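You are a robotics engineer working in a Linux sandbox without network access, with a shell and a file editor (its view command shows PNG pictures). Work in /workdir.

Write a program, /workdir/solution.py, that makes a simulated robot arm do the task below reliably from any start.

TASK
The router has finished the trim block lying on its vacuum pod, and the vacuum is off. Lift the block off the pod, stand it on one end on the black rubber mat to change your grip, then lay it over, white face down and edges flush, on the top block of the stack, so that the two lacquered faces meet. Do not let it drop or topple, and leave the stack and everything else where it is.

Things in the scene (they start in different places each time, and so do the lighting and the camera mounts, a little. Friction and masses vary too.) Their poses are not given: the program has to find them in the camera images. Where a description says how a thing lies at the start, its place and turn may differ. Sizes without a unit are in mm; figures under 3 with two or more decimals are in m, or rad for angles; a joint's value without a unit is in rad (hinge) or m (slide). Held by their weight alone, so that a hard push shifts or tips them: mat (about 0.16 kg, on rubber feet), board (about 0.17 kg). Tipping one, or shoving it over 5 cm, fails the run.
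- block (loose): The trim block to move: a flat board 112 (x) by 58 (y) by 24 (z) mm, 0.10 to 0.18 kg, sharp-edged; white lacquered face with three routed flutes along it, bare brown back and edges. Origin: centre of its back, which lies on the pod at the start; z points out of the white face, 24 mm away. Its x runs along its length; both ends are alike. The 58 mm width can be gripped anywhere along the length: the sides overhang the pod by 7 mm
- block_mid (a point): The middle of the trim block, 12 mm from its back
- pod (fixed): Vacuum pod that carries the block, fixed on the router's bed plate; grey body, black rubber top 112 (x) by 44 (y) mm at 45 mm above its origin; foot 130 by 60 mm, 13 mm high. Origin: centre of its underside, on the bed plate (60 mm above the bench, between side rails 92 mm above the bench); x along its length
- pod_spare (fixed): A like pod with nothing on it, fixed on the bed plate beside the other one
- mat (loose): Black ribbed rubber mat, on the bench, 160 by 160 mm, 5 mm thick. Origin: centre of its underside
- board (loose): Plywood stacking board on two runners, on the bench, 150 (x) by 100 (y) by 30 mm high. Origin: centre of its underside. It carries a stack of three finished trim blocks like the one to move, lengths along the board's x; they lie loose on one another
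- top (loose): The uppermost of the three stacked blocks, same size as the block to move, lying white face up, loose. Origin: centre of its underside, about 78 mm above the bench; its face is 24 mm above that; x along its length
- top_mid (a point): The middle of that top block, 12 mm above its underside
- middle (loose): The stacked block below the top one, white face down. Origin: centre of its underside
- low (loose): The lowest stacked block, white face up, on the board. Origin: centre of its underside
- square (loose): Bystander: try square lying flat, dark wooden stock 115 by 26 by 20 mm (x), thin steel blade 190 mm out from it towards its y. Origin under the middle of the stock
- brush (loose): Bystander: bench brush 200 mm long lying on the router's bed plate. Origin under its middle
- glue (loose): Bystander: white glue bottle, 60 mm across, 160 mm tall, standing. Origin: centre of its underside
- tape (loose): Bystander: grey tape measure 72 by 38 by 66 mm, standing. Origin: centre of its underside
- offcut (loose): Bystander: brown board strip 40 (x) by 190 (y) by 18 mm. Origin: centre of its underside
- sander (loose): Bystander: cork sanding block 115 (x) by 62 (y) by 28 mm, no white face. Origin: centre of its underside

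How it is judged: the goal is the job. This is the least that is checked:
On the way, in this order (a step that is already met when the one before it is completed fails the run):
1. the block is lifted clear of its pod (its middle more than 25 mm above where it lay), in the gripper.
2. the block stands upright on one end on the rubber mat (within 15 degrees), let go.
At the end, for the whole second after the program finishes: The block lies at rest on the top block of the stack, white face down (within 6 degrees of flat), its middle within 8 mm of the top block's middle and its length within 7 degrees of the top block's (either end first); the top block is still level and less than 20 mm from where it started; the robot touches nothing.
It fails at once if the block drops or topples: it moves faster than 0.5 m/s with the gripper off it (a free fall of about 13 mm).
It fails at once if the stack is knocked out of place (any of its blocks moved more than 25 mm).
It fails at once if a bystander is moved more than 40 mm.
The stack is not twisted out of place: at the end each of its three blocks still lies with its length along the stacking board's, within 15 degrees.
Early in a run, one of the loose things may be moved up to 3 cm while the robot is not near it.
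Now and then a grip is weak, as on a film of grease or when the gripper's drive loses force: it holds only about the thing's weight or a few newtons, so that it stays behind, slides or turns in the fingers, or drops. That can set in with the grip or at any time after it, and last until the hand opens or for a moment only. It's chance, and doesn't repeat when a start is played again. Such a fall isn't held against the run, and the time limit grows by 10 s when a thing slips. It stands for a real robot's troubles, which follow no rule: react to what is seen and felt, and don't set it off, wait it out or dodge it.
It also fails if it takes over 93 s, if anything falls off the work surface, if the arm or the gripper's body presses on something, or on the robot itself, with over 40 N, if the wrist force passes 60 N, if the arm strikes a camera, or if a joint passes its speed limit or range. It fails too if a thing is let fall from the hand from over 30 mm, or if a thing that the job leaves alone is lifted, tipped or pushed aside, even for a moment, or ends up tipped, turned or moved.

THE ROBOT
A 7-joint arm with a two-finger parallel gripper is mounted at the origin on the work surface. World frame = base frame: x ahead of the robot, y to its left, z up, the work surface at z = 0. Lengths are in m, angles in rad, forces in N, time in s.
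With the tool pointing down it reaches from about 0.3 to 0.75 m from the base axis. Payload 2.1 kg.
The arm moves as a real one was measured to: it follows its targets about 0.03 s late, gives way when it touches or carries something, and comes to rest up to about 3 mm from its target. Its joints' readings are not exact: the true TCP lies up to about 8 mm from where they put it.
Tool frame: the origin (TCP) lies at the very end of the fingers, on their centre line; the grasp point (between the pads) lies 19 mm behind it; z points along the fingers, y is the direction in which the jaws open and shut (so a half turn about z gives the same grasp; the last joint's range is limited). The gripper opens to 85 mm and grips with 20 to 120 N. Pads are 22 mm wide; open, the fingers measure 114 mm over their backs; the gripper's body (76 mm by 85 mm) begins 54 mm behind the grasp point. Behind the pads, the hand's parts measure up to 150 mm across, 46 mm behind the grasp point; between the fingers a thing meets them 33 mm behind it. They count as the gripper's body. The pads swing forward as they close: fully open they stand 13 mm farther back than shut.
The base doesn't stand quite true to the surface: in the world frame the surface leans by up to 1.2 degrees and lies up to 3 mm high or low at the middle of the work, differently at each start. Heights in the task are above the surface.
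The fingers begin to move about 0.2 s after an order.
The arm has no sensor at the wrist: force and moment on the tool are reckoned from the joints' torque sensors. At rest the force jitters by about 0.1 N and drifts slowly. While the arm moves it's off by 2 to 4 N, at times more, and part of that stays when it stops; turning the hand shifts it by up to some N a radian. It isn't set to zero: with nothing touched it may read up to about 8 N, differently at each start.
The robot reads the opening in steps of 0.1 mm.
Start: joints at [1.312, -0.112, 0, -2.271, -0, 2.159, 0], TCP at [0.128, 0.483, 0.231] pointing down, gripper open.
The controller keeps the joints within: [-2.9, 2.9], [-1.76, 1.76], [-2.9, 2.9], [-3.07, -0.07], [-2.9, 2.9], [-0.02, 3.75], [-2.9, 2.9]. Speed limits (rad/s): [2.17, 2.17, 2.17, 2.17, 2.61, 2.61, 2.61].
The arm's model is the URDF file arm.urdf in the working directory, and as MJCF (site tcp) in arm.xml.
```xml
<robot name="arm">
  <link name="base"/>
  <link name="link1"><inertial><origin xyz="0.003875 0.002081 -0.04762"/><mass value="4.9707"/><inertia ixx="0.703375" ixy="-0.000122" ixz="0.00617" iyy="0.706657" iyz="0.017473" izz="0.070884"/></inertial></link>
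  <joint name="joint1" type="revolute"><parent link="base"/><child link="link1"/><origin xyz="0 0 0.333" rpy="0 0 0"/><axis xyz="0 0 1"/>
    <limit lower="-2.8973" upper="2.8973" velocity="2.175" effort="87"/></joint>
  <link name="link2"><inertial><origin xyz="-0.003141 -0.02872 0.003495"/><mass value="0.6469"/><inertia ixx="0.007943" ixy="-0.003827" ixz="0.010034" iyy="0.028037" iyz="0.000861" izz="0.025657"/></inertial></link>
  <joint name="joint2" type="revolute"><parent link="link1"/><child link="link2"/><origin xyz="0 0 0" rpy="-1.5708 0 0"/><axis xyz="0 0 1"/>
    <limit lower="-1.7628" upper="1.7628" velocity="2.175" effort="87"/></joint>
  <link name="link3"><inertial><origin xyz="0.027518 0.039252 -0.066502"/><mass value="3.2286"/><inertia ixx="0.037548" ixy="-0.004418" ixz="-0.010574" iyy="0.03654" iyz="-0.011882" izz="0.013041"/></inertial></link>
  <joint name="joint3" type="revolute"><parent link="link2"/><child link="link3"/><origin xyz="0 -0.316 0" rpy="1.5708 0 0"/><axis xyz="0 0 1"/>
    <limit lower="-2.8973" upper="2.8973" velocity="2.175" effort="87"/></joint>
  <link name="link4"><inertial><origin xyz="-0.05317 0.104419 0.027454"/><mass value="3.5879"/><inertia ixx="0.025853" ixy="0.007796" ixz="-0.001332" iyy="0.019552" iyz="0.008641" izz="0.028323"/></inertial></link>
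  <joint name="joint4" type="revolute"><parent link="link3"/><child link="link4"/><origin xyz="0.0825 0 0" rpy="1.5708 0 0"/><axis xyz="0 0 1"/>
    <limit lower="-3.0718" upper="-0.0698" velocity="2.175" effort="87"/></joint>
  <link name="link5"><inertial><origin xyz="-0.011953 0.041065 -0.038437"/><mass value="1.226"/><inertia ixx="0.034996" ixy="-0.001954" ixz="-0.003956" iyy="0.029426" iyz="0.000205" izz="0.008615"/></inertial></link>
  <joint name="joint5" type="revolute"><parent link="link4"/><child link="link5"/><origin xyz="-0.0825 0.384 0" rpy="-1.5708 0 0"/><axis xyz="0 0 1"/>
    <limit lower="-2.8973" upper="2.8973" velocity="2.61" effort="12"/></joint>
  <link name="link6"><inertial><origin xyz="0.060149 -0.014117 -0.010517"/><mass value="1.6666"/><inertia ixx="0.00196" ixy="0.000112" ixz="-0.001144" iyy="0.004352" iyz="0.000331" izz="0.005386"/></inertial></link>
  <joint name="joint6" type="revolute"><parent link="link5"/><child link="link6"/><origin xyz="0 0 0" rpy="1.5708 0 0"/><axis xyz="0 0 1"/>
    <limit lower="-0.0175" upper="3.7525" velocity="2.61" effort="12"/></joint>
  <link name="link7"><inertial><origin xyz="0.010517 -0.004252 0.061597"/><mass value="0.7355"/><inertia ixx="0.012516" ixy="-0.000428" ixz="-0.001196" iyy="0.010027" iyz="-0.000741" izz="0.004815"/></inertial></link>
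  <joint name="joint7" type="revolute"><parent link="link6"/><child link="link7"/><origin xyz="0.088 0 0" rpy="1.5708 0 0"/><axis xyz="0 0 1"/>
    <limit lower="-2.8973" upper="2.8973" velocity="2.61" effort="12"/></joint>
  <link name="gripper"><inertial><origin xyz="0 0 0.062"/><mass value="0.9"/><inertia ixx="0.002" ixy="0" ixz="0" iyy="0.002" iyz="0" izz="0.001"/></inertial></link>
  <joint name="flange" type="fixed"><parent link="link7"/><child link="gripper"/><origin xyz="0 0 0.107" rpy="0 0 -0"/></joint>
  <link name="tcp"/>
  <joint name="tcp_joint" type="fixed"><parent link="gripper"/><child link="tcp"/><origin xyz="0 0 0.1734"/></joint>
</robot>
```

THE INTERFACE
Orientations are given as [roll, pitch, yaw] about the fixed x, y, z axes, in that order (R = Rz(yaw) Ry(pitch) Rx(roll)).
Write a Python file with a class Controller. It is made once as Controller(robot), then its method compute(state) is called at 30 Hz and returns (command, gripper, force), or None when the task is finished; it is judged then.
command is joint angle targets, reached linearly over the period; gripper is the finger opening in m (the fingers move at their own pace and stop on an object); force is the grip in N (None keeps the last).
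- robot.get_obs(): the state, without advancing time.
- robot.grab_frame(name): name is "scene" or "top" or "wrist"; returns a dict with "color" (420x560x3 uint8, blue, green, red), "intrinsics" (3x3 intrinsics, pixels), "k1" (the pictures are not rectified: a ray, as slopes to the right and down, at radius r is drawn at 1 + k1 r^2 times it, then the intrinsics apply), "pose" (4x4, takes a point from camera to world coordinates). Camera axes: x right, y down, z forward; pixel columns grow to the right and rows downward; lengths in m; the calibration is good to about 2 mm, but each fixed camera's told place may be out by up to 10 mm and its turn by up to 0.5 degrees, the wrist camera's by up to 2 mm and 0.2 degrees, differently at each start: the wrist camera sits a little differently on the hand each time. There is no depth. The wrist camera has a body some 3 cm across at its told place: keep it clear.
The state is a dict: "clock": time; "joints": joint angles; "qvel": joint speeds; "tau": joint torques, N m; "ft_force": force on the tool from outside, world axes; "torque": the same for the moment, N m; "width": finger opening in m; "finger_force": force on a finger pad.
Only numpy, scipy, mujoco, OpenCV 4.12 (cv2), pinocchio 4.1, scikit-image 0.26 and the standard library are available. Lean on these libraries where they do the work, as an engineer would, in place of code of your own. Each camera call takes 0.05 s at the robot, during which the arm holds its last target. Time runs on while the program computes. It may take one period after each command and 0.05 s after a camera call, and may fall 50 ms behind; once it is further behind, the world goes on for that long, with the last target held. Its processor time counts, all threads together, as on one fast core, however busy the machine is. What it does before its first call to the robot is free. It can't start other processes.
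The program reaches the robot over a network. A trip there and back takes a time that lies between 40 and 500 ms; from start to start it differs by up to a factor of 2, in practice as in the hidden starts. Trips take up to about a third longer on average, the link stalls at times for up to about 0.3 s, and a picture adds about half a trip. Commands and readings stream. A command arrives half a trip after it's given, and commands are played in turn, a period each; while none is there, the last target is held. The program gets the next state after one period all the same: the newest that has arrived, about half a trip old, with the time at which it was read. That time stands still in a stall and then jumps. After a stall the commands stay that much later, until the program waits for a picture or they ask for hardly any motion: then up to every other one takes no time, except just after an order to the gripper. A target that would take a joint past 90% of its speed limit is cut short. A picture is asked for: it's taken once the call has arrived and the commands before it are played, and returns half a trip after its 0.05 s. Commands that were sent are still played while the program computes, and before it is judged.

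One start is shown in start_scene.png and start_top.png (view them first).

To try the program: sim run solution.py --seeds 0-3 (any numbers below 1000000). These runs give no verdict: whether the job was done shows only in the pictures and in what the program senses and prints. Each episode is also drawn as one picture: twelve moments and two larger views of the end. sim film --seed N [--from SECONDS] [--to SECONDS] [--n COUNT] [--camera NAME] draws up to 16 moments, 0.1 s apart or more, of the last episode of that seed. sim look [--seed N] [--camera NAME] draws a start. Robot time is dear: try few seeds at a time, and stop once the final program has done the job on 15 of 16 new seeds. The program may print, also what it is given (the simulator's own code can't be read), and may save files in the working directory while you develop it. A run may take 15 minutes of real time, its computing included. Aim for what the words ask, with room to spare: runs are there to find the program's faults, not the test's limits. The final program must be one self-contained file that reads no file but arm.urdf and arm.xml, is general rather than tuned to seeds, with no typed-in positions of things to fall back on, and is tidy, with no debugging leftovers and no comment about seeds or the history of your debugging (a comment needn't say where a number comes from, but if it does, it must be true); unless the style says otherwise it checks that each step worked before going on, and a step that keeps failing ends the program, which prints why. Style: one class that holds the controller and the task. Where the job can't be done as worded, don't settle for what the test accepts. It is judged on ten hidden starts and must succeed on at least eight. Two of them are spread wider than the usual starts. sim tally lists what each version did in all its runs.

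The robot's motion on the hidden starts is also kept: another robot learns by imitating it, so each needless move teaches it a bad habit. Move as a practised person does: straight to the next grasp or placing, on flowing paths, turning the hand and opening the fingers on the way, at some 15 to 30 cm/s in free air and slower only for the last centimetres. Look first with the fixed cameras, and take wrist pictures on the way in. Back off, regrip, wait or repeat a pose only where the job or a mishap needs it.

View /workdir/start_scene.png

View /workdir/start_top.png

```bash
cd /workdir; ls -la; cat arm.xml; sim --help; nproc; python -V
```

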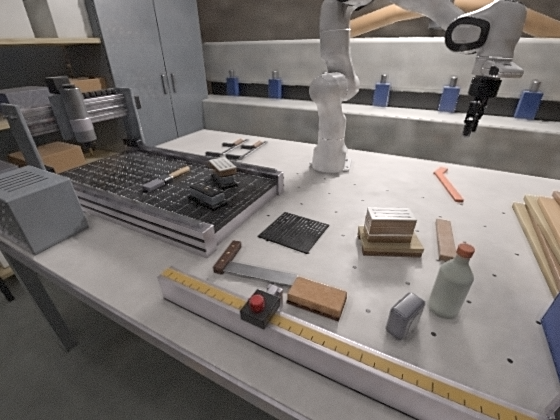

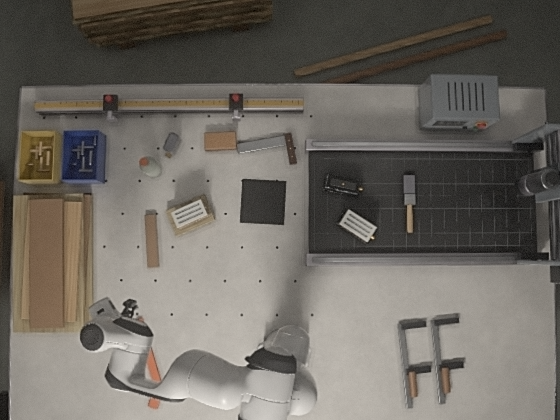

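```text
total 696
drwxr-xr-x  3 agent agent   4096 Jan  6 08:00 .
drwxr-xr-x 23 root  root    4096 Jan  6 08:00 ..
-rw-r--r--  1 agent agent   3563 Jan  1  1970 arm.urdf
-rw-r--r--  1 agent agent   2533 Jan  1  1970 arm.xml
drwxr-xr-x  2 agent agent   4096 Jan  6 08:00 pics
-rw-r--r--  1 agent agent 361424 Jan  1  1970 start_scene.png
-rw-r--r--  1 agent agent 326500 Jan  1  1970 start_top.png
<mujoco model="arm">
  <compiler angle="radian" eulerseq="XYZ"/>
  <worldbody>
    <body name="link1" pos="0 0 0.333" euler="0 0 0">
      <joint name="joint1" axis="0 0 1" range="-2.8973 2.8973" armature="0.123"/>
      <inertial pos="0.003875 0.002081 -0.04762" mass="4.9707" fullinertia="0.703375 0.706657 0.070884 -0.000122 0.00617 0.017473"/>
      <body name="link2" pos="0 0 0" euler="-1.5708 0 0">
        <joint name="joint2" axis="0 0 1" range="-1.7628 1.7628" armature="0.0255"/>
        <inertial pos="-0.003141 -0.02872 0.003495" mass="0.6469" fullinertia="0.007943 0.028037 0.025657 -0.003827 0.010034 0.000861"/>
        <body name="link3" pos="0 -0.316 0" euler="1.5708 0 0">
          <joint name="joint3" axis="0 0 1" range="-2.8973 2.8973" armature="0.111"/>
          <inertial pos="0.027518 0.039252 -0.066502" mass="3.2286" fullinertia="0.037548 0.03654 0.013041 -0.004418 -0.010574 -0.011882"/>
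          <body name="link4" pos="0.0825 0 0" euler="1.5708 0 0">
            <joint name="joint4" axis="0 0 1" range="-3.0718 -0.0698" armature="0.152"/>
            <inertial pos="-0.05317 0.104419 0.027454" mass="3.5879" fullinertia="0.025853 0.019552 0.028323 0.007796 -0.001332 0.008641"/>
            <body name="link5" pos="-0.0825 0.384 0" euler="-1.5708 0 0">
              <joint name="joint5" axis="0 0 1" range="-2.8973 2.8973" armature="0.0913"/>
              <inertial pos="-0.011953 0.041065 -0.038437" mass="1.226" fullinertia="0.034996 0.029426 0.008615 -0.001954 -0.003956 0.000205"/>
              <body name="link6" pos="0 0 0" euler="1.5708 0 0">
                <joint name="joint6" axis="0 0 1" range="-0.0175 3.7525" armature="0.111"/>
                <inertial pos="0.060149 -0.014117 -0.010517" mass="1.6666" fullinertia="0.00196 0.004352 0.005386 0.000112 -0.001144 0.000331"/>
                <body name="link7" pos="0.088 0 0" euler="1.5708 0 0">
                  <joint name="joint7" axis="0 0 1" range="-2.8973 2.8973" armature="0.0353"/>
                  <inertial pos="0.010517 -0.004252 0.061597" mass="0.7355" fullinertia="0.012516 0.010027 0.004815 -0.000428 -0.001196 -0.000741"/>
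                  <body name="gripper" pos="0 0 0.107" euler="0 0 -0">
                    <inertial pos="0 0 0.062" mass="0.9" diaginertia="0.002 0.002 0.001"/>
                    <site name="tcp" pos="0 0 0.1734"/>
                  </body>
                </body>
              </body>
            </body>
          </body>
        </body>
      </body>
    </body>
  </worldbody>
</mujoco>usage: sim [-h] {run,look,film,tally} ...

positional arguments:
  {run,look,film,tally}

options:
  -h, --help            show this help message and exit
4
Python 3.13.15
```

```bash
cd /workdir; sim run --help; sim look --help; sim film --help; sim tally --help; sim tally; ls pics; cat arm.urdf | tail -5; pip list 2>/dev/null
```

```text
usage: sim run [-h] [--seeds SEEDS] [--film] program

positional arguments:
  program

options:
  -h, --help     show this help message and exit
  --seeds SEEDS
  --film
usage: sim look [-h] [--seed SEED] [--camera CAMERA]

options:
  -h, --help       show this help message and exit
  --seed SEED
  --camera CAMERA
usage: sim film [-h] [--seed SEED] [--from START] [--to STOP] [--n N]
                [--camera CAMERA]

options:
  -h, --help       show this help message and exit
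  --seed SEED
  --from START
  --to STOP
  --n N
  --camera CAMERA
usage: sim tally [-h] [program]

positional arguments:
  program

options:
  -h, --help  show this help message and exit
no runs yet
  <link name="gripper"><inertial><origin xyz="0 0 0.062"/><mass value="0.9"/><inertia ixx="0.002" ixy="0" ixz="0" iyy="0.002" iyz="0" izz="0.001"/></inertial></link>
  <joint name="flange" type="fixed"><parent link="link7"/><child link="gripper"/><origin xyz="0 0 0.107" rpy="0 0 -0"/></joint>
  <link name="tcp"/>
  <joint name="tcp_joint" type="fixed"><parent link="gripper"/><child link="tcp"/><origin xyz="0 0 0.1734"/></joint>
</robot>
```

```bash
cd /workdir; for s in 0 1 2 3; do sim look --seed $s; done; sim look --seed 0 --camera wrist; ls -la pics
```

```text
picture: /workdir/pics/look_1.png
picture: /workdir/pics/look_2.png
picture: /workdir/pics/look_3.png
picture: /workdir/pics/look_4.png
picture: /workdir/pics/look_5.png
total 1696
drwxr-xr-x 2 agent agent   4096 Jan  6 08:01 .
drwxr-xr-x 3 agent agent   4096 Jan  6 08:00 ..
-rw-r--r-- 1 agent agent 352286 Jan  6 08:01 look_1.png
-rw-r--r-- 1 agent agent 357249 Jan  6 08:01 look_2.png
-rw-r--r-- 1 agent agent 358213 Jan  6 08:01 look_3.png
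-rw-r--r-- 1 agent agent 361549 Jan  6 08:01 look_4.png
-rw-r--r-- 1 agent agent 284864 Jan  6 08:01 look_5.png
```

```bash
cd /workdir; for s in 0 1 2 3 4 5; do sim look --seed $s --camera top; done; python -c "
import cv2,numpy as np
a=[cv2.imread(f'pics/look_{i}.png') for i in range(1,12)]
print([x.shape for x in a])
cv2.imwrite('m1.png',np.vstack([np.hstack(a[0:3]),np.hstack([a[3],a[4],a[4]])]))
cv2.imwrite('m2.png',np.vstack([np.hstack(a[5:8]),np.hstack(a[8:11])]))
"
```

View /workdir/m1.png

View /workdir/m2.png

```text
picture: /workdir/pics/look_6.png
picture: /workdir/pics/look_7.png
picture: /workdir/pics/look_8.png
picture: /workdir/pics/look_9.png
picture: /workdir/pics/look_10.png
picture: /workdir/pics/look_11.png
[(420, 560, 3), (420, 560, 3), (420, 560, 3), (420, 560, 3), (420, 560, 3), (420, 560, 3), (420, 560, 3), (420, 560, 3), (420, 560, 3), (420, 560, 3), (420, 560, 3)]
```

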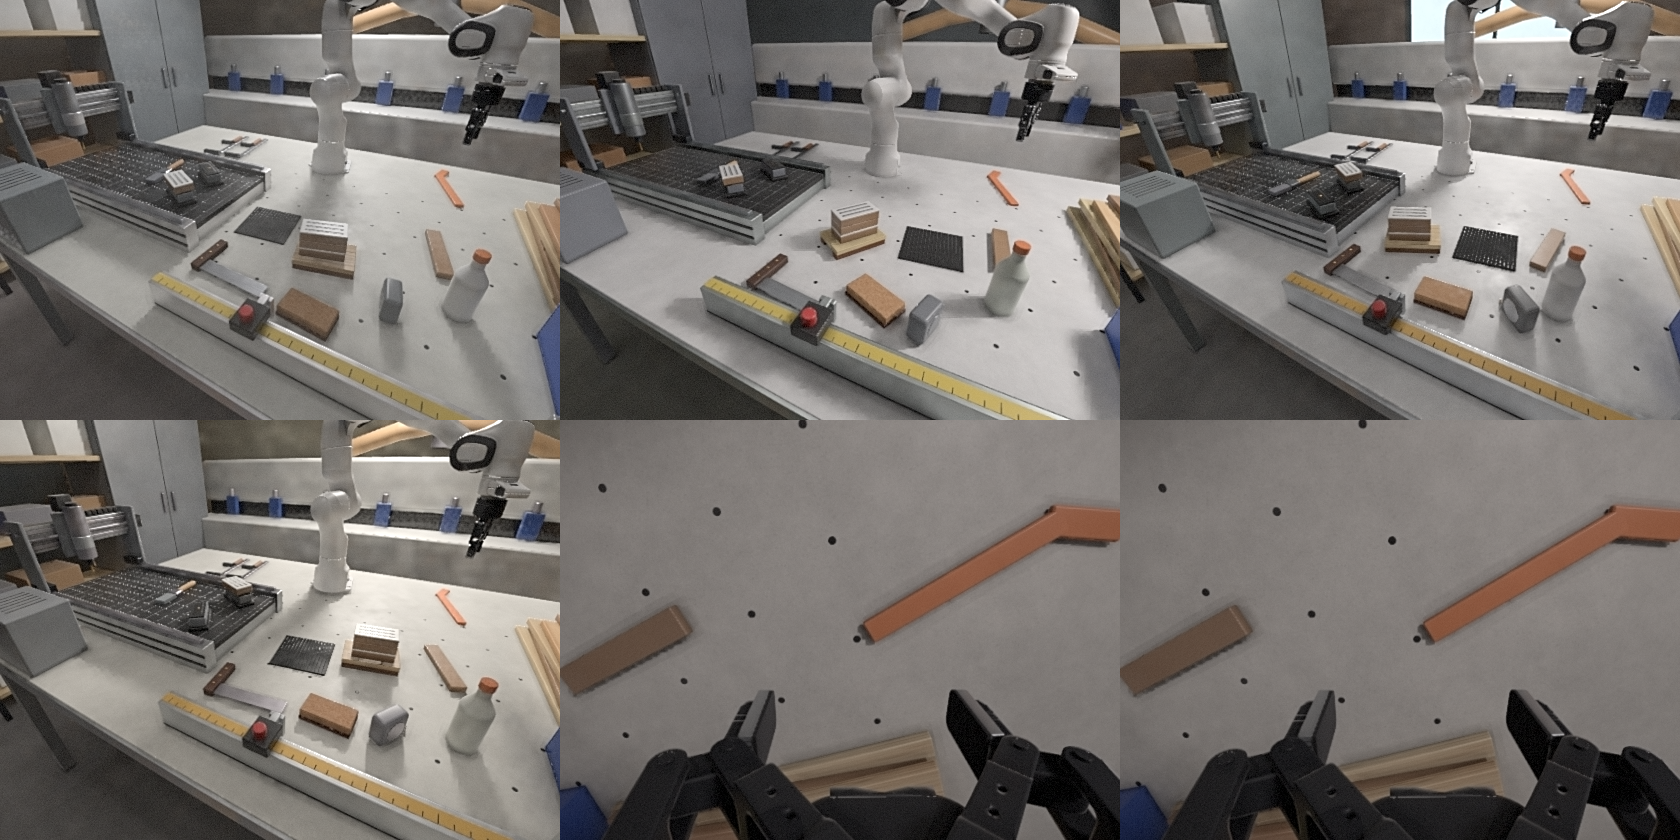

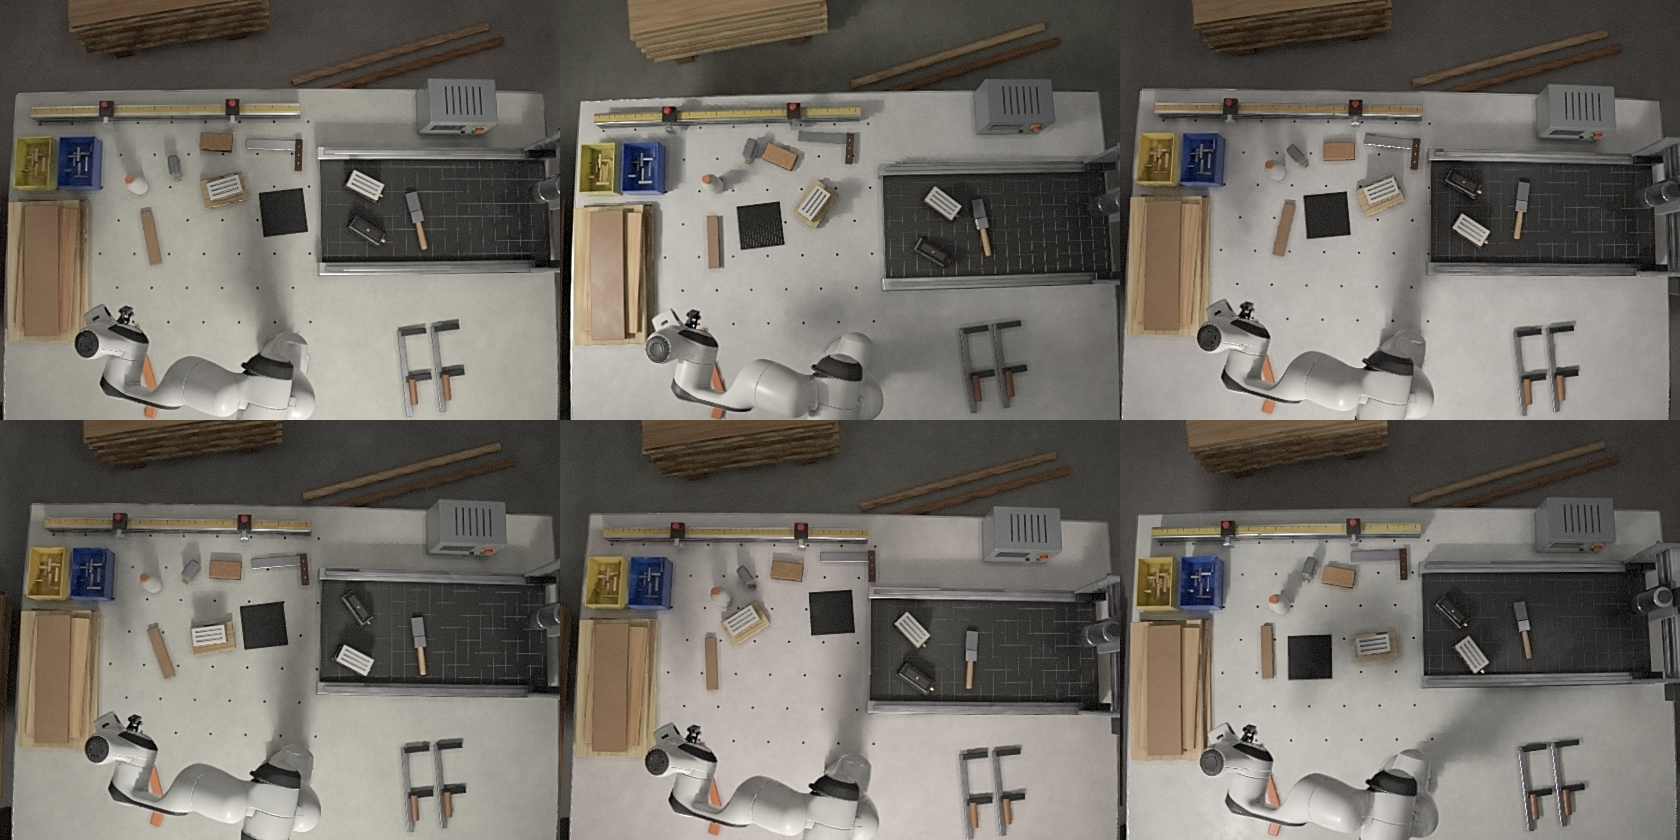

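```bash
cd /workdir; mkdir -p dev; cat > dev/probe.py <<'E'
import numpy as np, pickle, time, mujoco
class Controller:
    def __init__(s, robot):
        s.r=robot; s.n=0
        s.m=mujoco.MjModel.from_xml_path('arm.xml'); s.d=mujoco.MjData(s.m)
    def compute(s, st):
        np.set_printoptions(precision=4,suppress=True,linewidth=150)
        if s.n==0:
            print(st); out={}
            for c in ('top','scene','wrist'):
                f=s.r.grab_frame(c); out[c]=f
                print(c,s.r.get_obs()['clock'],f.keys(),f['intrinsics'],f['k1'],f['pose'],sep='\n')
            s.d.qpos[:]=st['joints']; mujoco.mj_kinematics(s.m,s.d)
            T=np.eye(4);T[:3,:3]=s.d.site_xmat[0].reshape(3,3);T[:3,3]=s.d.site_xpos[0]
            print(T); print(np.linalg.inv(T)@out['wrist']['pose'])
            pickle.dump(out,open('/workdir/dev/probe.pkl','wb'))
            s.q=np.array(st['joints'])
        s.n+=1
        print(s.n,round(st['clock'],3),st['width'],st['finger_force'],np.array(st['ft_force']))
        if s.n>45: return None
        return s.q,(0.0 if s.n>3 else 0.085),60
E
sim run dev/probe.py --seeds 0
```

```text
seed 0: ran (4.17 s)
  peaks (forces smoothed over 0.04 s; joint_speed as a share of its limit): {'wrist_N': 0.11, 'joint_speed': 0.0}
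  printed:
    {'clock': 0.0, 'joints': array([ 1.312 , -0.1126,  0.    , -2.2731, -0.    ,  2.1587,  0.    ]), 'qvel': array([-0.0006,  0.0001, -0.0005, -0.0002,  0.0004,  0.0008, -0.0001]), 'tau': array([  0.7893, -28.0332,   0.6411,  23.6396,   0.9052,   2.3443,  -0.1875]), 'ft_force': array([ 2.1137,  2.0352, -3.2797]), 'torque': array([ 0.2775, -0.4989, -0.1314]), 'finger_force': 0.0, 'width': 0.08544500000000001}
    top
    0.2667
    dict_keys(['color', 'intrinsics', 'k1', 'pose'])
    [[529.6173   0.     273.4826]
     [  0.     529.6173 203.4802]
     [  0.       0.       1.    ]]
    -0.11701395702130371
    [[-0.0102 -0.9934  0.1143  0.3264]
     [-0.9999  0.0114  0.0096  0.0101]
     [-0.0108 -0.1142 -0.9934  1.8873]
     [ 0.      0.      0.      1.    ]]
    scene
    0.675
    dict_keys(['color', 'intrinsics', 'k1', 'pose'])
    [[281.7068   0.     280.786 ]
     [  0.     281.7068 207.5824]
     [  0.       0.       1.    ]]
    -0.03198902151427088
    [[-0.4699  0.445  -0.7623  1.1252]
     [ 0.8825  0.2577 -0.3935  0.3546]
     [ 0.0213 -0.8577 -0.5138  0.5014]
     [ 0.      0.      0.      1.    ]]
    wrist
    1.1083
    dict_keys(['color', 'intrinsics', 'k1', 'pose'])
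    [[299.7102   0.     272.4043]
     [  0.     299.7102 210.1459]
     [  0.       0.       1.    ]]
    -0.0375346366178847
    [[-0.9668  0.2428  0.0802  0.1214]
     [ 0.2557  0.9178  0.3039  0.4004]
     [ 0.0002  0.3143 -0.9493  0.3736]
     [ 0.      0.      0.      1.    ]]
    [[ 0.2559  0.9667 -0.0004  0.1277]
     [ 0.9667 -0.2559 -0.0018  0.4824]
     [-0.0018  0.     -1.      0.2307]
     [ 0.      0.      0.      1.    ]]
    [[-0.0002  0.9488  0.316  -0.0811]
     [-1.     -0.0001 -0.0002  0.0149]
     [-0.0002 -0.316   0.9488 -0.1427]
     [ 0.      0.      0.      1.    ]]
    1 0.0 0.08544500000000001 0.0 [ 2.1137  2.0352 -3.2797]
    2 1.15 0.08544500000000001 0.0 [ 2.1847  1.9577 -3.3463]
    3 1.183 0.08544500000000001 0.0 [ 2.2178  1.8442 -3.3342]
    4 1.2 0.08544500000000001 0.0 [ 2.2243  2.0242 -3.3784]
    5 1.233 0.08544500000000001 0.0 [ 2.0965  1.8437 -3.4673]
    6 1.267 0.08544500000000001 0.0 [ 2.2831  2.0415 -3.4717]
    7 1.283 0.08544500000000001 0.0 [ 2.2718  1.8704 -3.2654]
    8 1.317 0.08544500000000001 0.0 [ 2.1726  1.9105 -3.3609]
    9 1.35 0.08544500000000001 0.0 [ 2.2677  1.7568 -3.1975]
    10 1.408 0.08544500000000001 0.0 [ 2.463   2.3111 -3.3443]
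    11 1.433 0.08544500000000001 0.0 [ 2.2198  2.0556 -3.2518]
    12 1.45 0.08544500000000001 0.0 [ 2.2806  2.2051 -3.3396]
    13 1.483 0.08544500000000001 0.0 [ 2.1972  2.0584 -3.3993]
    14 1.55 0.08510000000000001 0.0 [ 2.4157  2.0871 -3.3362]
    15 1.583 0.084985 0.0 [ 2.4971  2.2497 -3.3545]
    16 1.583 0.084985 0.0 [ 2.4971  2.2497 -3.3545]
    17 1.617 0.084985 0.0 [ 2.3613  2.0628 -3.2942]
    18 1.65 0.083605 0.0 [ 2.4788  2.4371 -3.406 ]
    19 1.683 0.07946500000000001 0.0 [ 2.3592  2.3993 -3.4279]
    20 1.717 0.07498 0.0 [ 2.5607  2.3341 -3.3073]
    21 1.775 0.06704500000000001 0.0 [ 2.4726  2.39   -3.2305]
    22 1.808 0.062215 0.0 [ 2.5309  2.2665 -3.3813]
    23 1.85 0.05612 0.0 [ 2.622   2.4469 -3.4289]
    24 1.883 0.051175 0.0 [ 2.6074  2.189  -3.3821]
    25 1.917 0.046 0.0 [ 2.5645  2.1342 -3.385 ]
    26 1.95 0.040825 0.0 [ 2.6579  2.2741 -3.3363]
    27 1.958 0.03956 0.0 [ 2.531   2.149  -3.4514]
    28 1.983 0.03565 0.0 [ 2.6109  2.1297 -3.4931]
    29 2.017 0.03036 0.0 [ 2.5182  2.2697 -3.3348]
    30 2.075 0.021045 0.0 [ 2.6789  2.2389 -3.5249]
    31 2.108 0.015755 0.0 [ 2.4639  2.2603 -3.5111]
    32 2.15 0.009315 0.0 [ 2.5638  2.3275 -3.6498]
    33 2.183 0.004255 0.0 [ 2.485   2.3942 -3.3819]
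    34 2.2 0.001725 0.0 [ 2.4636  2.2908 -3.5318]
    35 2.233 0.000115 0.0 [ 2.4985  2.3628 -3.571 ]
    36 2.283 0.0 0.0 [ 2.4488  2.1569 -3.5177]
    37 2.317 0.0 0.0 [ 2.5797  2.2717 -3.5583]
    38 2.333 0.0 0.0 [ 2.6301  2.4753 -3.5265]
    39 2.35 0.0 0.0 [ 2.5477  2.1636 -3.3256]
    40 2.383 0.0 0.0 [ 2.5612  2.2696 -3.5972]
    41 2.45 0.0 0.0 [ 2.4737  2.3802 -3.5569]
    42 2.483 0.0 0.0 [ 2.4773  2.1976 -3.4626]
    43 2.483 0.0 0.0 [ 2.4773  2.1976 -3.4626]
    44 2.517 0.0 0.0 [ 2.5794  2.2753 -3.498 ]
    45 2.55 0.0 0.0 [ 2.5471  2.217  -3.6396]
    46 2.6 0.0 0.0 [ 2.5216  2.3472 -3.4308]
seed 0 drawn, picture: /workdir/pics/film_1_0.png
1 run
```

```bash
cd /workdir; for s in 6 7 8 9 10 11 12 13 14 15 16 17; do sim look --seed $s --camera top >/dev/null; done; python -c "
import cv2,numpy as np
a=[cv2.imread(f'pics/look_{i}.png')[110:290,110:450] for i in range(6,24)]
cv2.imwrite('m1.png',cv2.resize(np.vstack([np.hstack(a[i:i+3]) for i in range(0,18,3)]),None,fx=1.6,fy=1.6,interpolation=cv2.INTER_CUBIC))
cv2.imwrite('m2.png',cv2.resize(a[1],None,fx=5,fy=5,interpolation=cv2.INTER_CUBIC))
"
```

View /workdir/m1.png

View /workdir/m2.png

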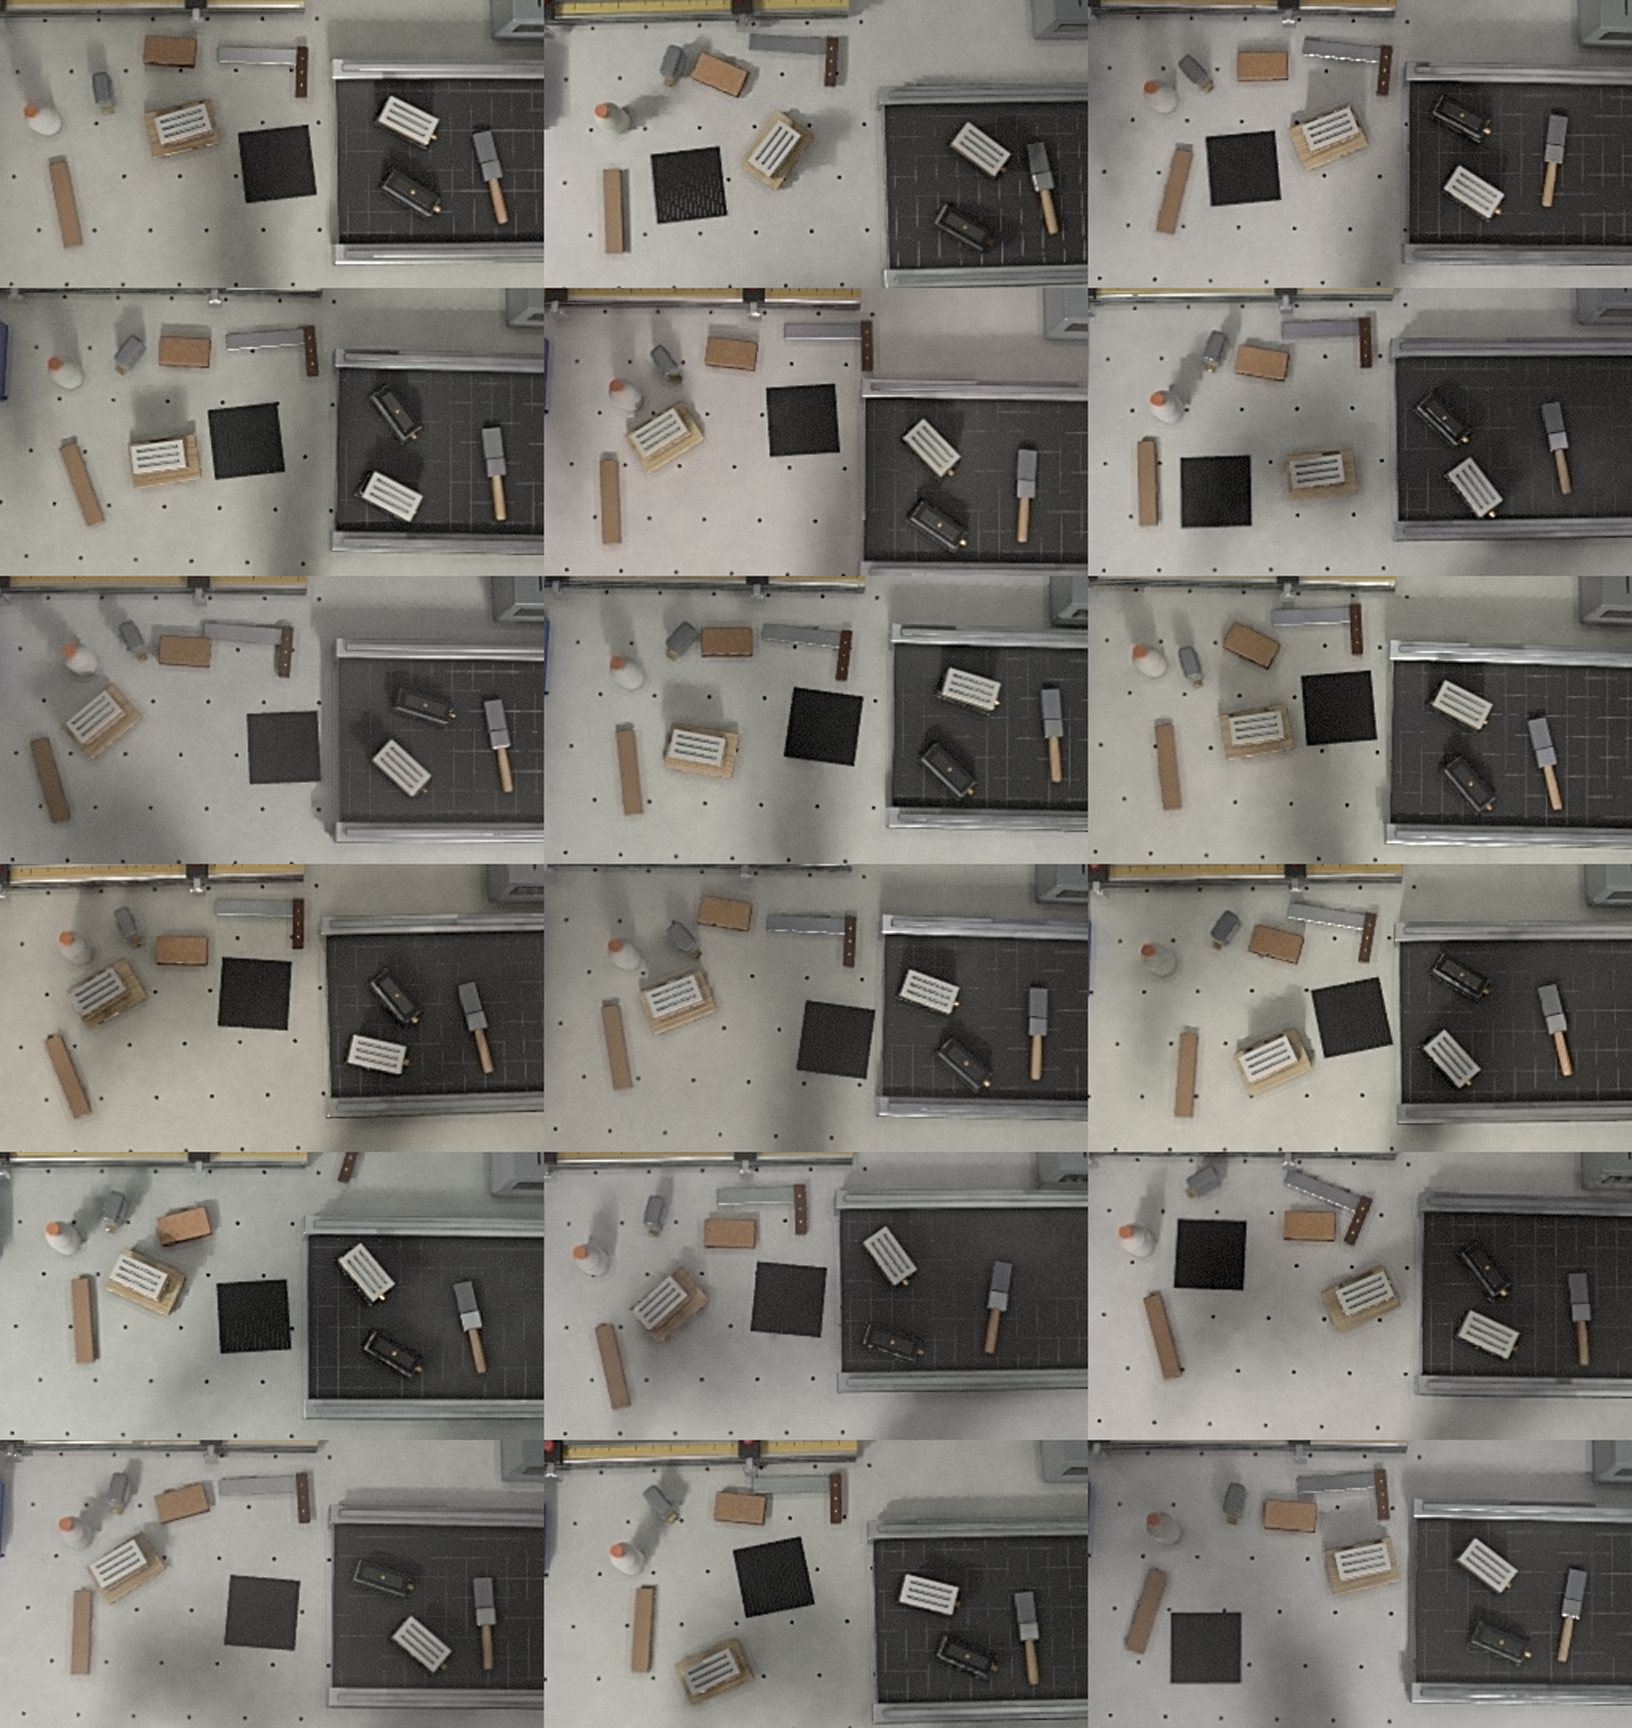

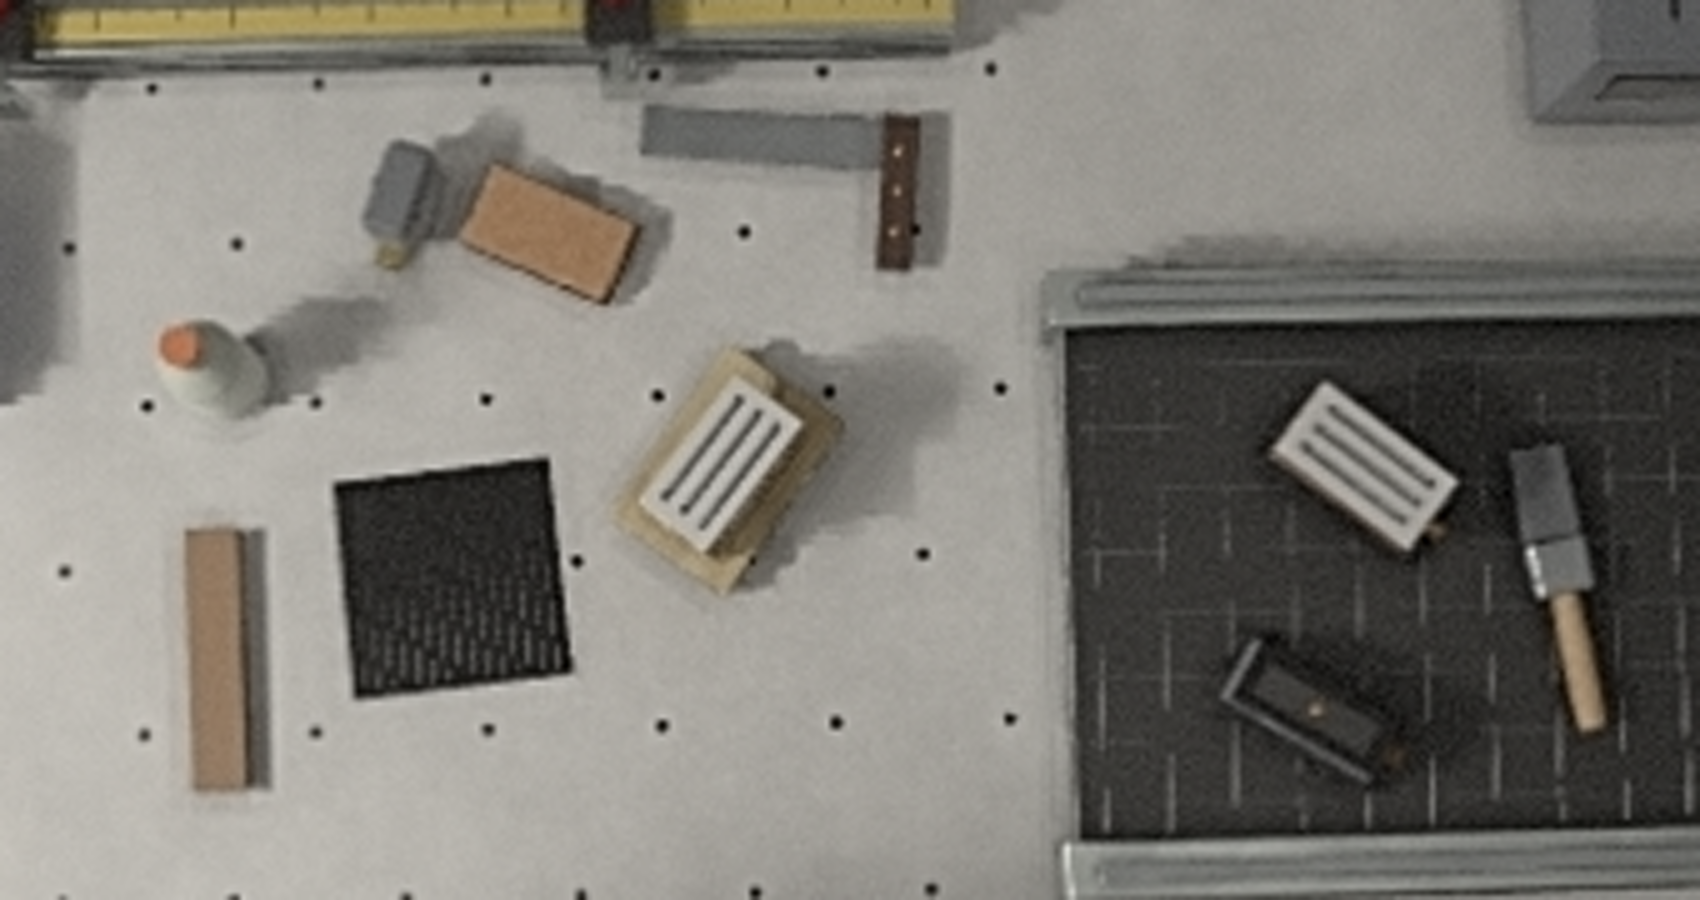

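```bash
cd /workdir; cat > dev/kin.py <<'E'
import numpy as np, mujoco, time
from scipy.spatial.transform import Rotation as Ro
np.set_printoptions(precision=2,suppress=True,linewidth=160)
m=mujoco.MjModel.from_xml_path('arm.xml'); d=mujoco.MjData(m)
J=np.zeros((6,7))
def fk(q):
    d.qpos[:]=q; mujoco.mj_kinematics(m,d); return d.site_xpos[0].copy(), d.site_xmat[0].reshape(3,3).copy()
REST=np.array([0,0,0,-2,0,2.2,0]); W=np.array([0.1,.3,1,.3,.5,.5,.1])
def ik(p,R,q):
    for i in range(60):
        pp,RR=fk(q); mujoco.mj_comPos(m,d); mujoco.mj_jacSite(m,d,J[:3],J[3:],0)
        e=np.r_[p-pp,Ro.from_matrix(R@RR.T).as_rotvec()]
        Ji=J.T@np.linalg.inv(J@J.T+1e-4*np.eye(6))
        n=0.5*W*(REST-q)
        dq=Ji@(e-J@n)+n
        q=q+dq*min(1,.4/abs(dq).max())
    return q,np.linalg.norm(e)
def tool(c,t):
    return Ro.from_euler('ZYX',[c+np.pi,t,np.pi]).as_matrix()
for pos in ([.42,0.05,.06],[.6,0.05,.06],[.42,-.22,.115],[.62,-.25,.115]):
  for c in range(-180,180,30):
    o=[]
    for t in (.785,-.785):
        R=tool(np.radians(c),t); a=np.arctan2(pos[1],pos[0]); q0=REST.copy(); q0[0]=a; q0[6]=(a-np.radians(c)+2*np.pi)%(2*np.pi)-np.pi
        q,e=ik(np.array(pos),R,q0); o+=[q,round(e,3),'camz',round((R@[-.081,0,-.143])[2],2)]
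    print(pos,c,*o)
E
python dev/kin.py
```

```bash
cd /workdir; cat > dev/rect.py <<'E'
import numpy as np, cv2, pickle
f=pickle.load(open('dev/probe.pkl','rb'))
def project(fr,P):
    T=fr['pose']; c=(P-T[:3,3])@T[:3,:3]; s=c[...,:2]/c[...,2:]
    s=s*(1+fr['k1']*(s**2).sum(-1,keepdims=True)); K=fr['intrinsics']
    return s*[K[0,0],K[1,1]]+K[:2,2]
out=[]
for n,z in (('top',.115),('top',0.0)):
    x,y=np.meshgrid(np.arange(.15,.9,.0015),np.arange(.6,-.6,-.0015))
    uv=project(f[n],np.dstack([x,y,x*0+z])).astype(np.float32)
    im=cv2.remap(f[n]['color'],uv,None,cv2.INTER_CUBIC)
    for g in np.arange(.2,.9,.1): cv2.putText(im,f'{g:.1f}',(int((g-.15)/.0015),12),0,.4,(0,0,255))
    for g in np.arange(-.5,.6,.1): cv2.putText(im,f'{g:.1f}',(0,int((.6-g)/.0015)),0,.4,(0,0,255))
    out.append(im)
cv2.imwrite('m1.png',np.hstack(out))
E
python dev/rect.py
```

View /workdir/m1.png

```text
[0.42, 0.05, 0.06] -180 [ 0.06  0.58  0.02 -1.84  0.05  1.63  0.06] 0.0 camz 0.16 [ 0.31  0.42 -0.05 -3.03  0.19  4.23  0.11] 0.0 camz 0.04
[0.42, 0.05, 0.06] -150 [ 0.27  0.55 -0.03 -1.89 -0.19  1.67 -0.19] 0.0 camz 0.16 [ 1.61 -1.   -1.86 -3.03  0.34  3.88 -1.48] 0.001 camz 0.04
[0.42, 0.05, 0.06] -120 [ 0.44  0.44 -0.06 -2.09 -0.45  1.84 -0.39] 0.0 camz 0.16 [-0.17  0.06 -0.   -2.72  1.54  2.42 -2.62] 0.0 camz 0.04
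[0.42, 0.05, 0.06] -90 [ 0.52  0.29 -0.05 -2.36 -0.78  2.07 -0.51] 0.0 camz 0.16 [-0.33  0.22  0.08 -2.48  0.97  2.18 -2.61] 0.0 camz 0.04
[0.42, 0.05, 0.06] -60 [ 0.46  0.13  0.   -2.62 -1.26  2.31 -0.54] 0.0 camz 0.16 [-0.34  0.38  0.14 -2.21  0.56  1.96 -2.67] 0.0 camz 0.04
[0.42, 0.05, 0.06] -30 [ 0.28  0.01  0.03 -2.79 -1.96  2.54 -0.46] 0.0 camz 0.16 [-0.21  0.51  0.14 -1.97  0.26  1.75 -2.82] 0.0 camz 0.04
[0.42, 0.05, 0.06] 0 [ 0.43  0.43 -0.17 -3.03  0.16  4.22 -2.97] 0.0 camz 0.16 [-0.01  0.58  0.11 -1.84  0.01  1.63 -3.05] 0.0 camz 0.04
[0.42, 0.05, 0.06] 30 [ 1.59 -1.1  -1.81 -3.01  0.46  3.92  1.51] 0.001 camz 0.16 [ 0.35  0.55 -0.11 -1.89 -0.15  1.68  2.92] 0.0 camz 0.04
[0.42, 0.05, 0.06] 60 [-0.17  0.06 -0.   -2.72  1.54  2.42  0.52] 0.0 camz 0.16 [ 0.51  0.45 -0.13 -2.09 -0.42  1.85  2.73] 0.0 camz 0.04
[0.42, 0.05, 0.06] 90 [-0.3   0.22  0.05 -2.48  0.97  2.18  0.53] 0.0 camz 0.16 [ 0.57  0.29 -0.09 -2.36 -0.77  2.08  2.63] 0.0 camz 0.04
[0.42, 0.05, 0.06] 120 [-0.27  0.38  0.08 -2.21  0.58  1.94  0.46] 0.0 camz 0.16 [ 0.47  0.13 -0.01 -2.62 -1.26  2.31  2.6 ] 0.0 camz 0.04
[0.42, 0.05, 0.06] 150 [-0.13  0.51  0.06 -1.96  0.29  1.74  0.3 ] 0.0 camz 0.16 [ 0.28  0.01  0.03 -2.79 -1.96  2.54  2.69] 0.0 camz 0.04
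[0.6, 0.05, 0.06] -180 [ 0.05  1.19  0.02 -0.73  0.03  1.14  0.07] 0.02 camz 0.16 [ 0.2   0.5  -0.05 -2.54  0.14  3.83  0.02] 0.0 camz 0.04
[0.6, 0.05, 0.06] -150 [ 0.24  1.28 -0.1  -0.57 -0.17  1.11 -0.37] 0.002 camz 0.16 [ 0.18  0.35 -0.13 -2.29  2.11  2.72 -2.47] 0.0 camz 0.04
[0.6, 0.05, 0.06] -120 [ 0.4   0.91 -0.14 -1.28 -0.4   1.58 -0.63] 0.0 camz 0.16 [-0.26  0.42  0.15 -2.19  1.34  2.47 -2.33] 0.0 camz 0.04
[0.6, 0.05, 0.06] -90 [ 0.5   0.66 -0.16 -1.76 -0.7   1.99 -0.79] 0.0 camz 0.16 [-0.41  0.6   0.25 -1.89  0.77  2.14 -2.3 ] 0.0 camz 0.04
[0.6, 0.05, 0.06] -60 [ 0.44  0.46 -0.14 -2.11 -1.16  2.36 -0.82] 0.0 camz 0.16 [-0.34  0.84  0.24 -1.45  0.42  1.73 -2.42] 0.0 camz 0.04
[0.6, 0.05, 0.06] -30 [ 0.18  0.36 -0.01 -2.28 -1.85  2.65 -0.72] 0.0 camz 0.16 [-0.16  1.13  0.17 -0.86  0.19  1.29 -2.66] 0.001 camz 0.04
[0.6, 0.05, 0.06] 0 [ 0.34  0.51 -0.22 -2.55  0.05  3.82 -3.  ] 0.0 camz 0.16 [ 0.03  1.19  0.06 -0.73 -0.    1.14 -3.06] 0.02 camz 0.04
[0.6, 0.05, 0.06] 30 [ 0.11  0.35 -0.07 -2.28  2.12  2.73  0.66] 0.0 camz 0.16 [ 0.25  1.29 -0.14 -0.57 -0.13  1.11  2.76] 0.002 camz 0.04
[0.6, 0.05, 0.06] 60 [-0.23  0.42  0.13 -2.19  1.35  2.46  0.81] 0.0 camz 0.16 [ 0.45  0.92 -0.21 -1.28 -0.35  1.59  2.48] 0.0 camz 0.04
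[0.6, 0.05, 0.06] 90 [-0.34  0.59  0.17 -1.89  0.81  2.11  0.81] 0.0 camz 0.16 [ 0.56  0.67 -0.24 -1.76 -0.65  2.01  2.33] 0.0 camz 0.04
[0.6, 0.05, 0.06] 120 [-0.28  0.83  0.16 -1.44  0.48  1.71  0.7 ] 0.0 camz 0.16 [ 0.49  0.47 -0.18 -2.11 -1.14  2.37  2.31] 0.0 camz 0.04
[0.6, 0.05, 0.06] 150 [-0.13  1.13  0.11 -0.86  0.24  1.28  0.46] 0.001 camz 0.16 [ 0.15  0.36  0.02 -2.28 -1.85  2.65  2.42] 0.0 camz 0.04
[0.42, -0.22, 0.115] -180 [-0.27  0.58 -0.08 -1.68 -0.21  1.51 -0.29] 0.0 camz 0.16 [-0.54 -0.09 -0.01 -2.71  2.01  2.72 -2.46] 0.0 camz 0.04
[0.42, -0.22, 0.115] -150 [-0.11  0.44 -0.11 -1.94 -0.46  1.73 -0.52] 0.0 camz 0.16 [-0.7   0.02 -0.06 -2.59  1.3   2.36 -2.38] 0.0 camz 0.04
[0.42, -0.22, 0.115] -120 [-0.06  0.24 -0.09 -2.26 -0.78  2.   -0.67] 0.0 camz 0.16 [-0.85  0.21  0.03 -2.31  0.85  2.04 -2.46] 0.0 camz 0.04
[0.42, -0.22, 0.115] -90 [-0.15  0.05 -0.03 -2.55 -1.22  2.31 -0.76] 0.0 camz 0.16 [-0.86  0.41  0.1  -1.99  0.51  1.77 -2.6 ] 0.0 camz 0.04
[0.42, -0.22, 0.115] -60 [-0.34 -0.08 -0.04 -2.71 -1.88  2.66 -0.72] 0.0 camz 0.16 [-0.74  0.56  0.1  -1.71  0.24  1.54 -2.81] 0.0 camz 0.04
[0.42, -0.22, 0.115] -30 [-0.33  0.14 -0.11 -2.99  0.07  3.91 -3.12] 0.0 camz 0.16 [-0.54  0.63  0.06 -1.58 -0.    1.43 -3.1 ] 0.0 camz 0.04
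[0.42, -0.22, 0.115] 0 [-0.52 -0.09 -0.03 -2.71  2.02  2.72  0.68] 0.0 camz 0.16 [-0.2   0.59 -0.16 -1.68 -0.17  1.52  2.83] 0.0 camz 0.04
[0.42, -0.22, 0.115] 30 [-0.7   0.02 -0.06 -2.59  1.3   2.36  0.76] 0.0 camz 0.16 [-0.05  0.44 -0.18 -1.94 -0.44  1.74  2.6 ] 0.0 camz 0.04
[0.42, -0.22, 0.115] 60 [-0.82  0.21 -0.   -2.31  0.86  2.04  0.68] 0.0 camz 0.16 [-0.02  0.24 -0.13 -2.26 -0.78  2.01  2.47] 0.0 camz 0.04
[0.42, -0.22, 0.115] 90 [-0.8   0.41  0.03 -1.98  0.53  1.76  0.53] 0.0 camz 0.16 [-0.15  0.05 -0.04 -2.55 -1.22  2.31  2.38] 0.0 camz 0.04
[0.42, -0.22, 0.115] 120 [-0.67  0.56  0.02 -1.71  0.27  1.53  0.31] 0.0 camz 0.16 [-0.33 -0.08 -0.05 -2.71 -1.88  2.66  2.42] 0.0 camz 0.04
[0.42, -0.22, 0.115] 150 [-0.47  0.63 -0.02 -1.58  0.03  1.43  0.01] 0.0 camz 0.16 [-0.38  0.14 -0.05 -2.99  0.08  3.91  0.01] 0.0 camz 0.04
[0.62, -0.25, 0.115] -180 [-0.25  1.31 -0.14 -0.4  -0.1   0.96 -0.37] 0.085 camz 0.16 [-0.27  0.36 -0.1  -2.12  1.89  2.84 -2.14] 0.0 camz 0.04
[0.62, -0.25, 0.115] -150 [-0.12  1.35 -0.21 -0.36 -0.33  1.12 -0.81] 0.023 camz 0.16 [-0.68  0.42  0.14 -2.03  1.22  2.48 -2.08] 0.0 camz 0.04
[0.62, -0.25, 0.115] -120 [ 0.03  0.79 -0.2  -1.4  -0.59  1.8  -0.94] 0.0 camz 0.16 [-0.82  0.63  0.22 -1.68  0.75  2.06 -2.13] 0.0 camz 0.04
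[0.62, -0.25, 0.115] -90 [ 0.01  0.52 -0.19 -1.87 -0.95  2.26 -1.04] 0.0 camz 0.16 [-0.77  0.97  0.23 -1.07  0.44  1.55 -2.26] 0.0 camz 0.04
[0.62, -0.25, 0.115] -60 [-0.18  0.37 -0.12 -2.11 -1.49  2.67 -1.05] 0.0 camz 0.16 [-0.61  1.32  0.23 -0.41  0.18  1.04 -2.52] 0.062 camz 0.04
[0.62, -0.25, 0.115] -30 [ 0.04  0.45 -0.38 -2.38  0.09  3.57 -2.95] 0.0 camz 0.16 [-0.44  1.3   0.08 -0.4   0.01  0.93 -2.99] 0.094 camz 0.04
[0.62, -0.25, 0.115] 0 [-0.32  0.36 -0.06 -2.12  1.89  2.85  0.99] 0.0 camz 0.16 [-0.24  1.31 -0.18 -0.4  -0.07  0.96  2.76] 0.086 camz 0.04
[0.62, -0.25, 0.115] 30 [-0.64  0.42  0.1  -2.03  1.23  2.47  1.05] 0.0 camz 0.16 [-0.08  1.21 -0.23 -0.62 -0.31  1.23  2.36] 0.023 camz 0.04
[0.62, -0.25, 0.115] 60 [-0.77  0.63  0.15 -1.68  0.79  2.04  0.99] 0.0 camz 0.16 [ 0.08  0.8  -0.28 -1.4  -0.54  1.81  2.18] 0.0 camz 0.04
[0.62, -0.25, 0.115] 90 [-0.73  0.96  0.17 -1.07  0.49  1.54  0.87] 0.0 camz 0.16 [ 0.07  0.53 -0.26 -1.88 -0.92  2.28  2.08] 0.0 camz 0.04
[0.62, -0.25, 0.115] 120 [-0.6   1.31  0.19 -0.41  0.21  1.04  0.61] 0.062 camz 0.16 [-0.17  0.37 -0.14 -2.11 -1.49  2.68  2.09] 0.0 camz 0.04
[0.62, -0.25, 0.115] 150 [-0.43  1.3   0.05 -0.4   0.04  0.93  0.13] 0.094 camz 0.16 [-0.11  0.44 -0.18 -2.37  0.29  3.58 -0.03] 0.0 camz 0.04
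```

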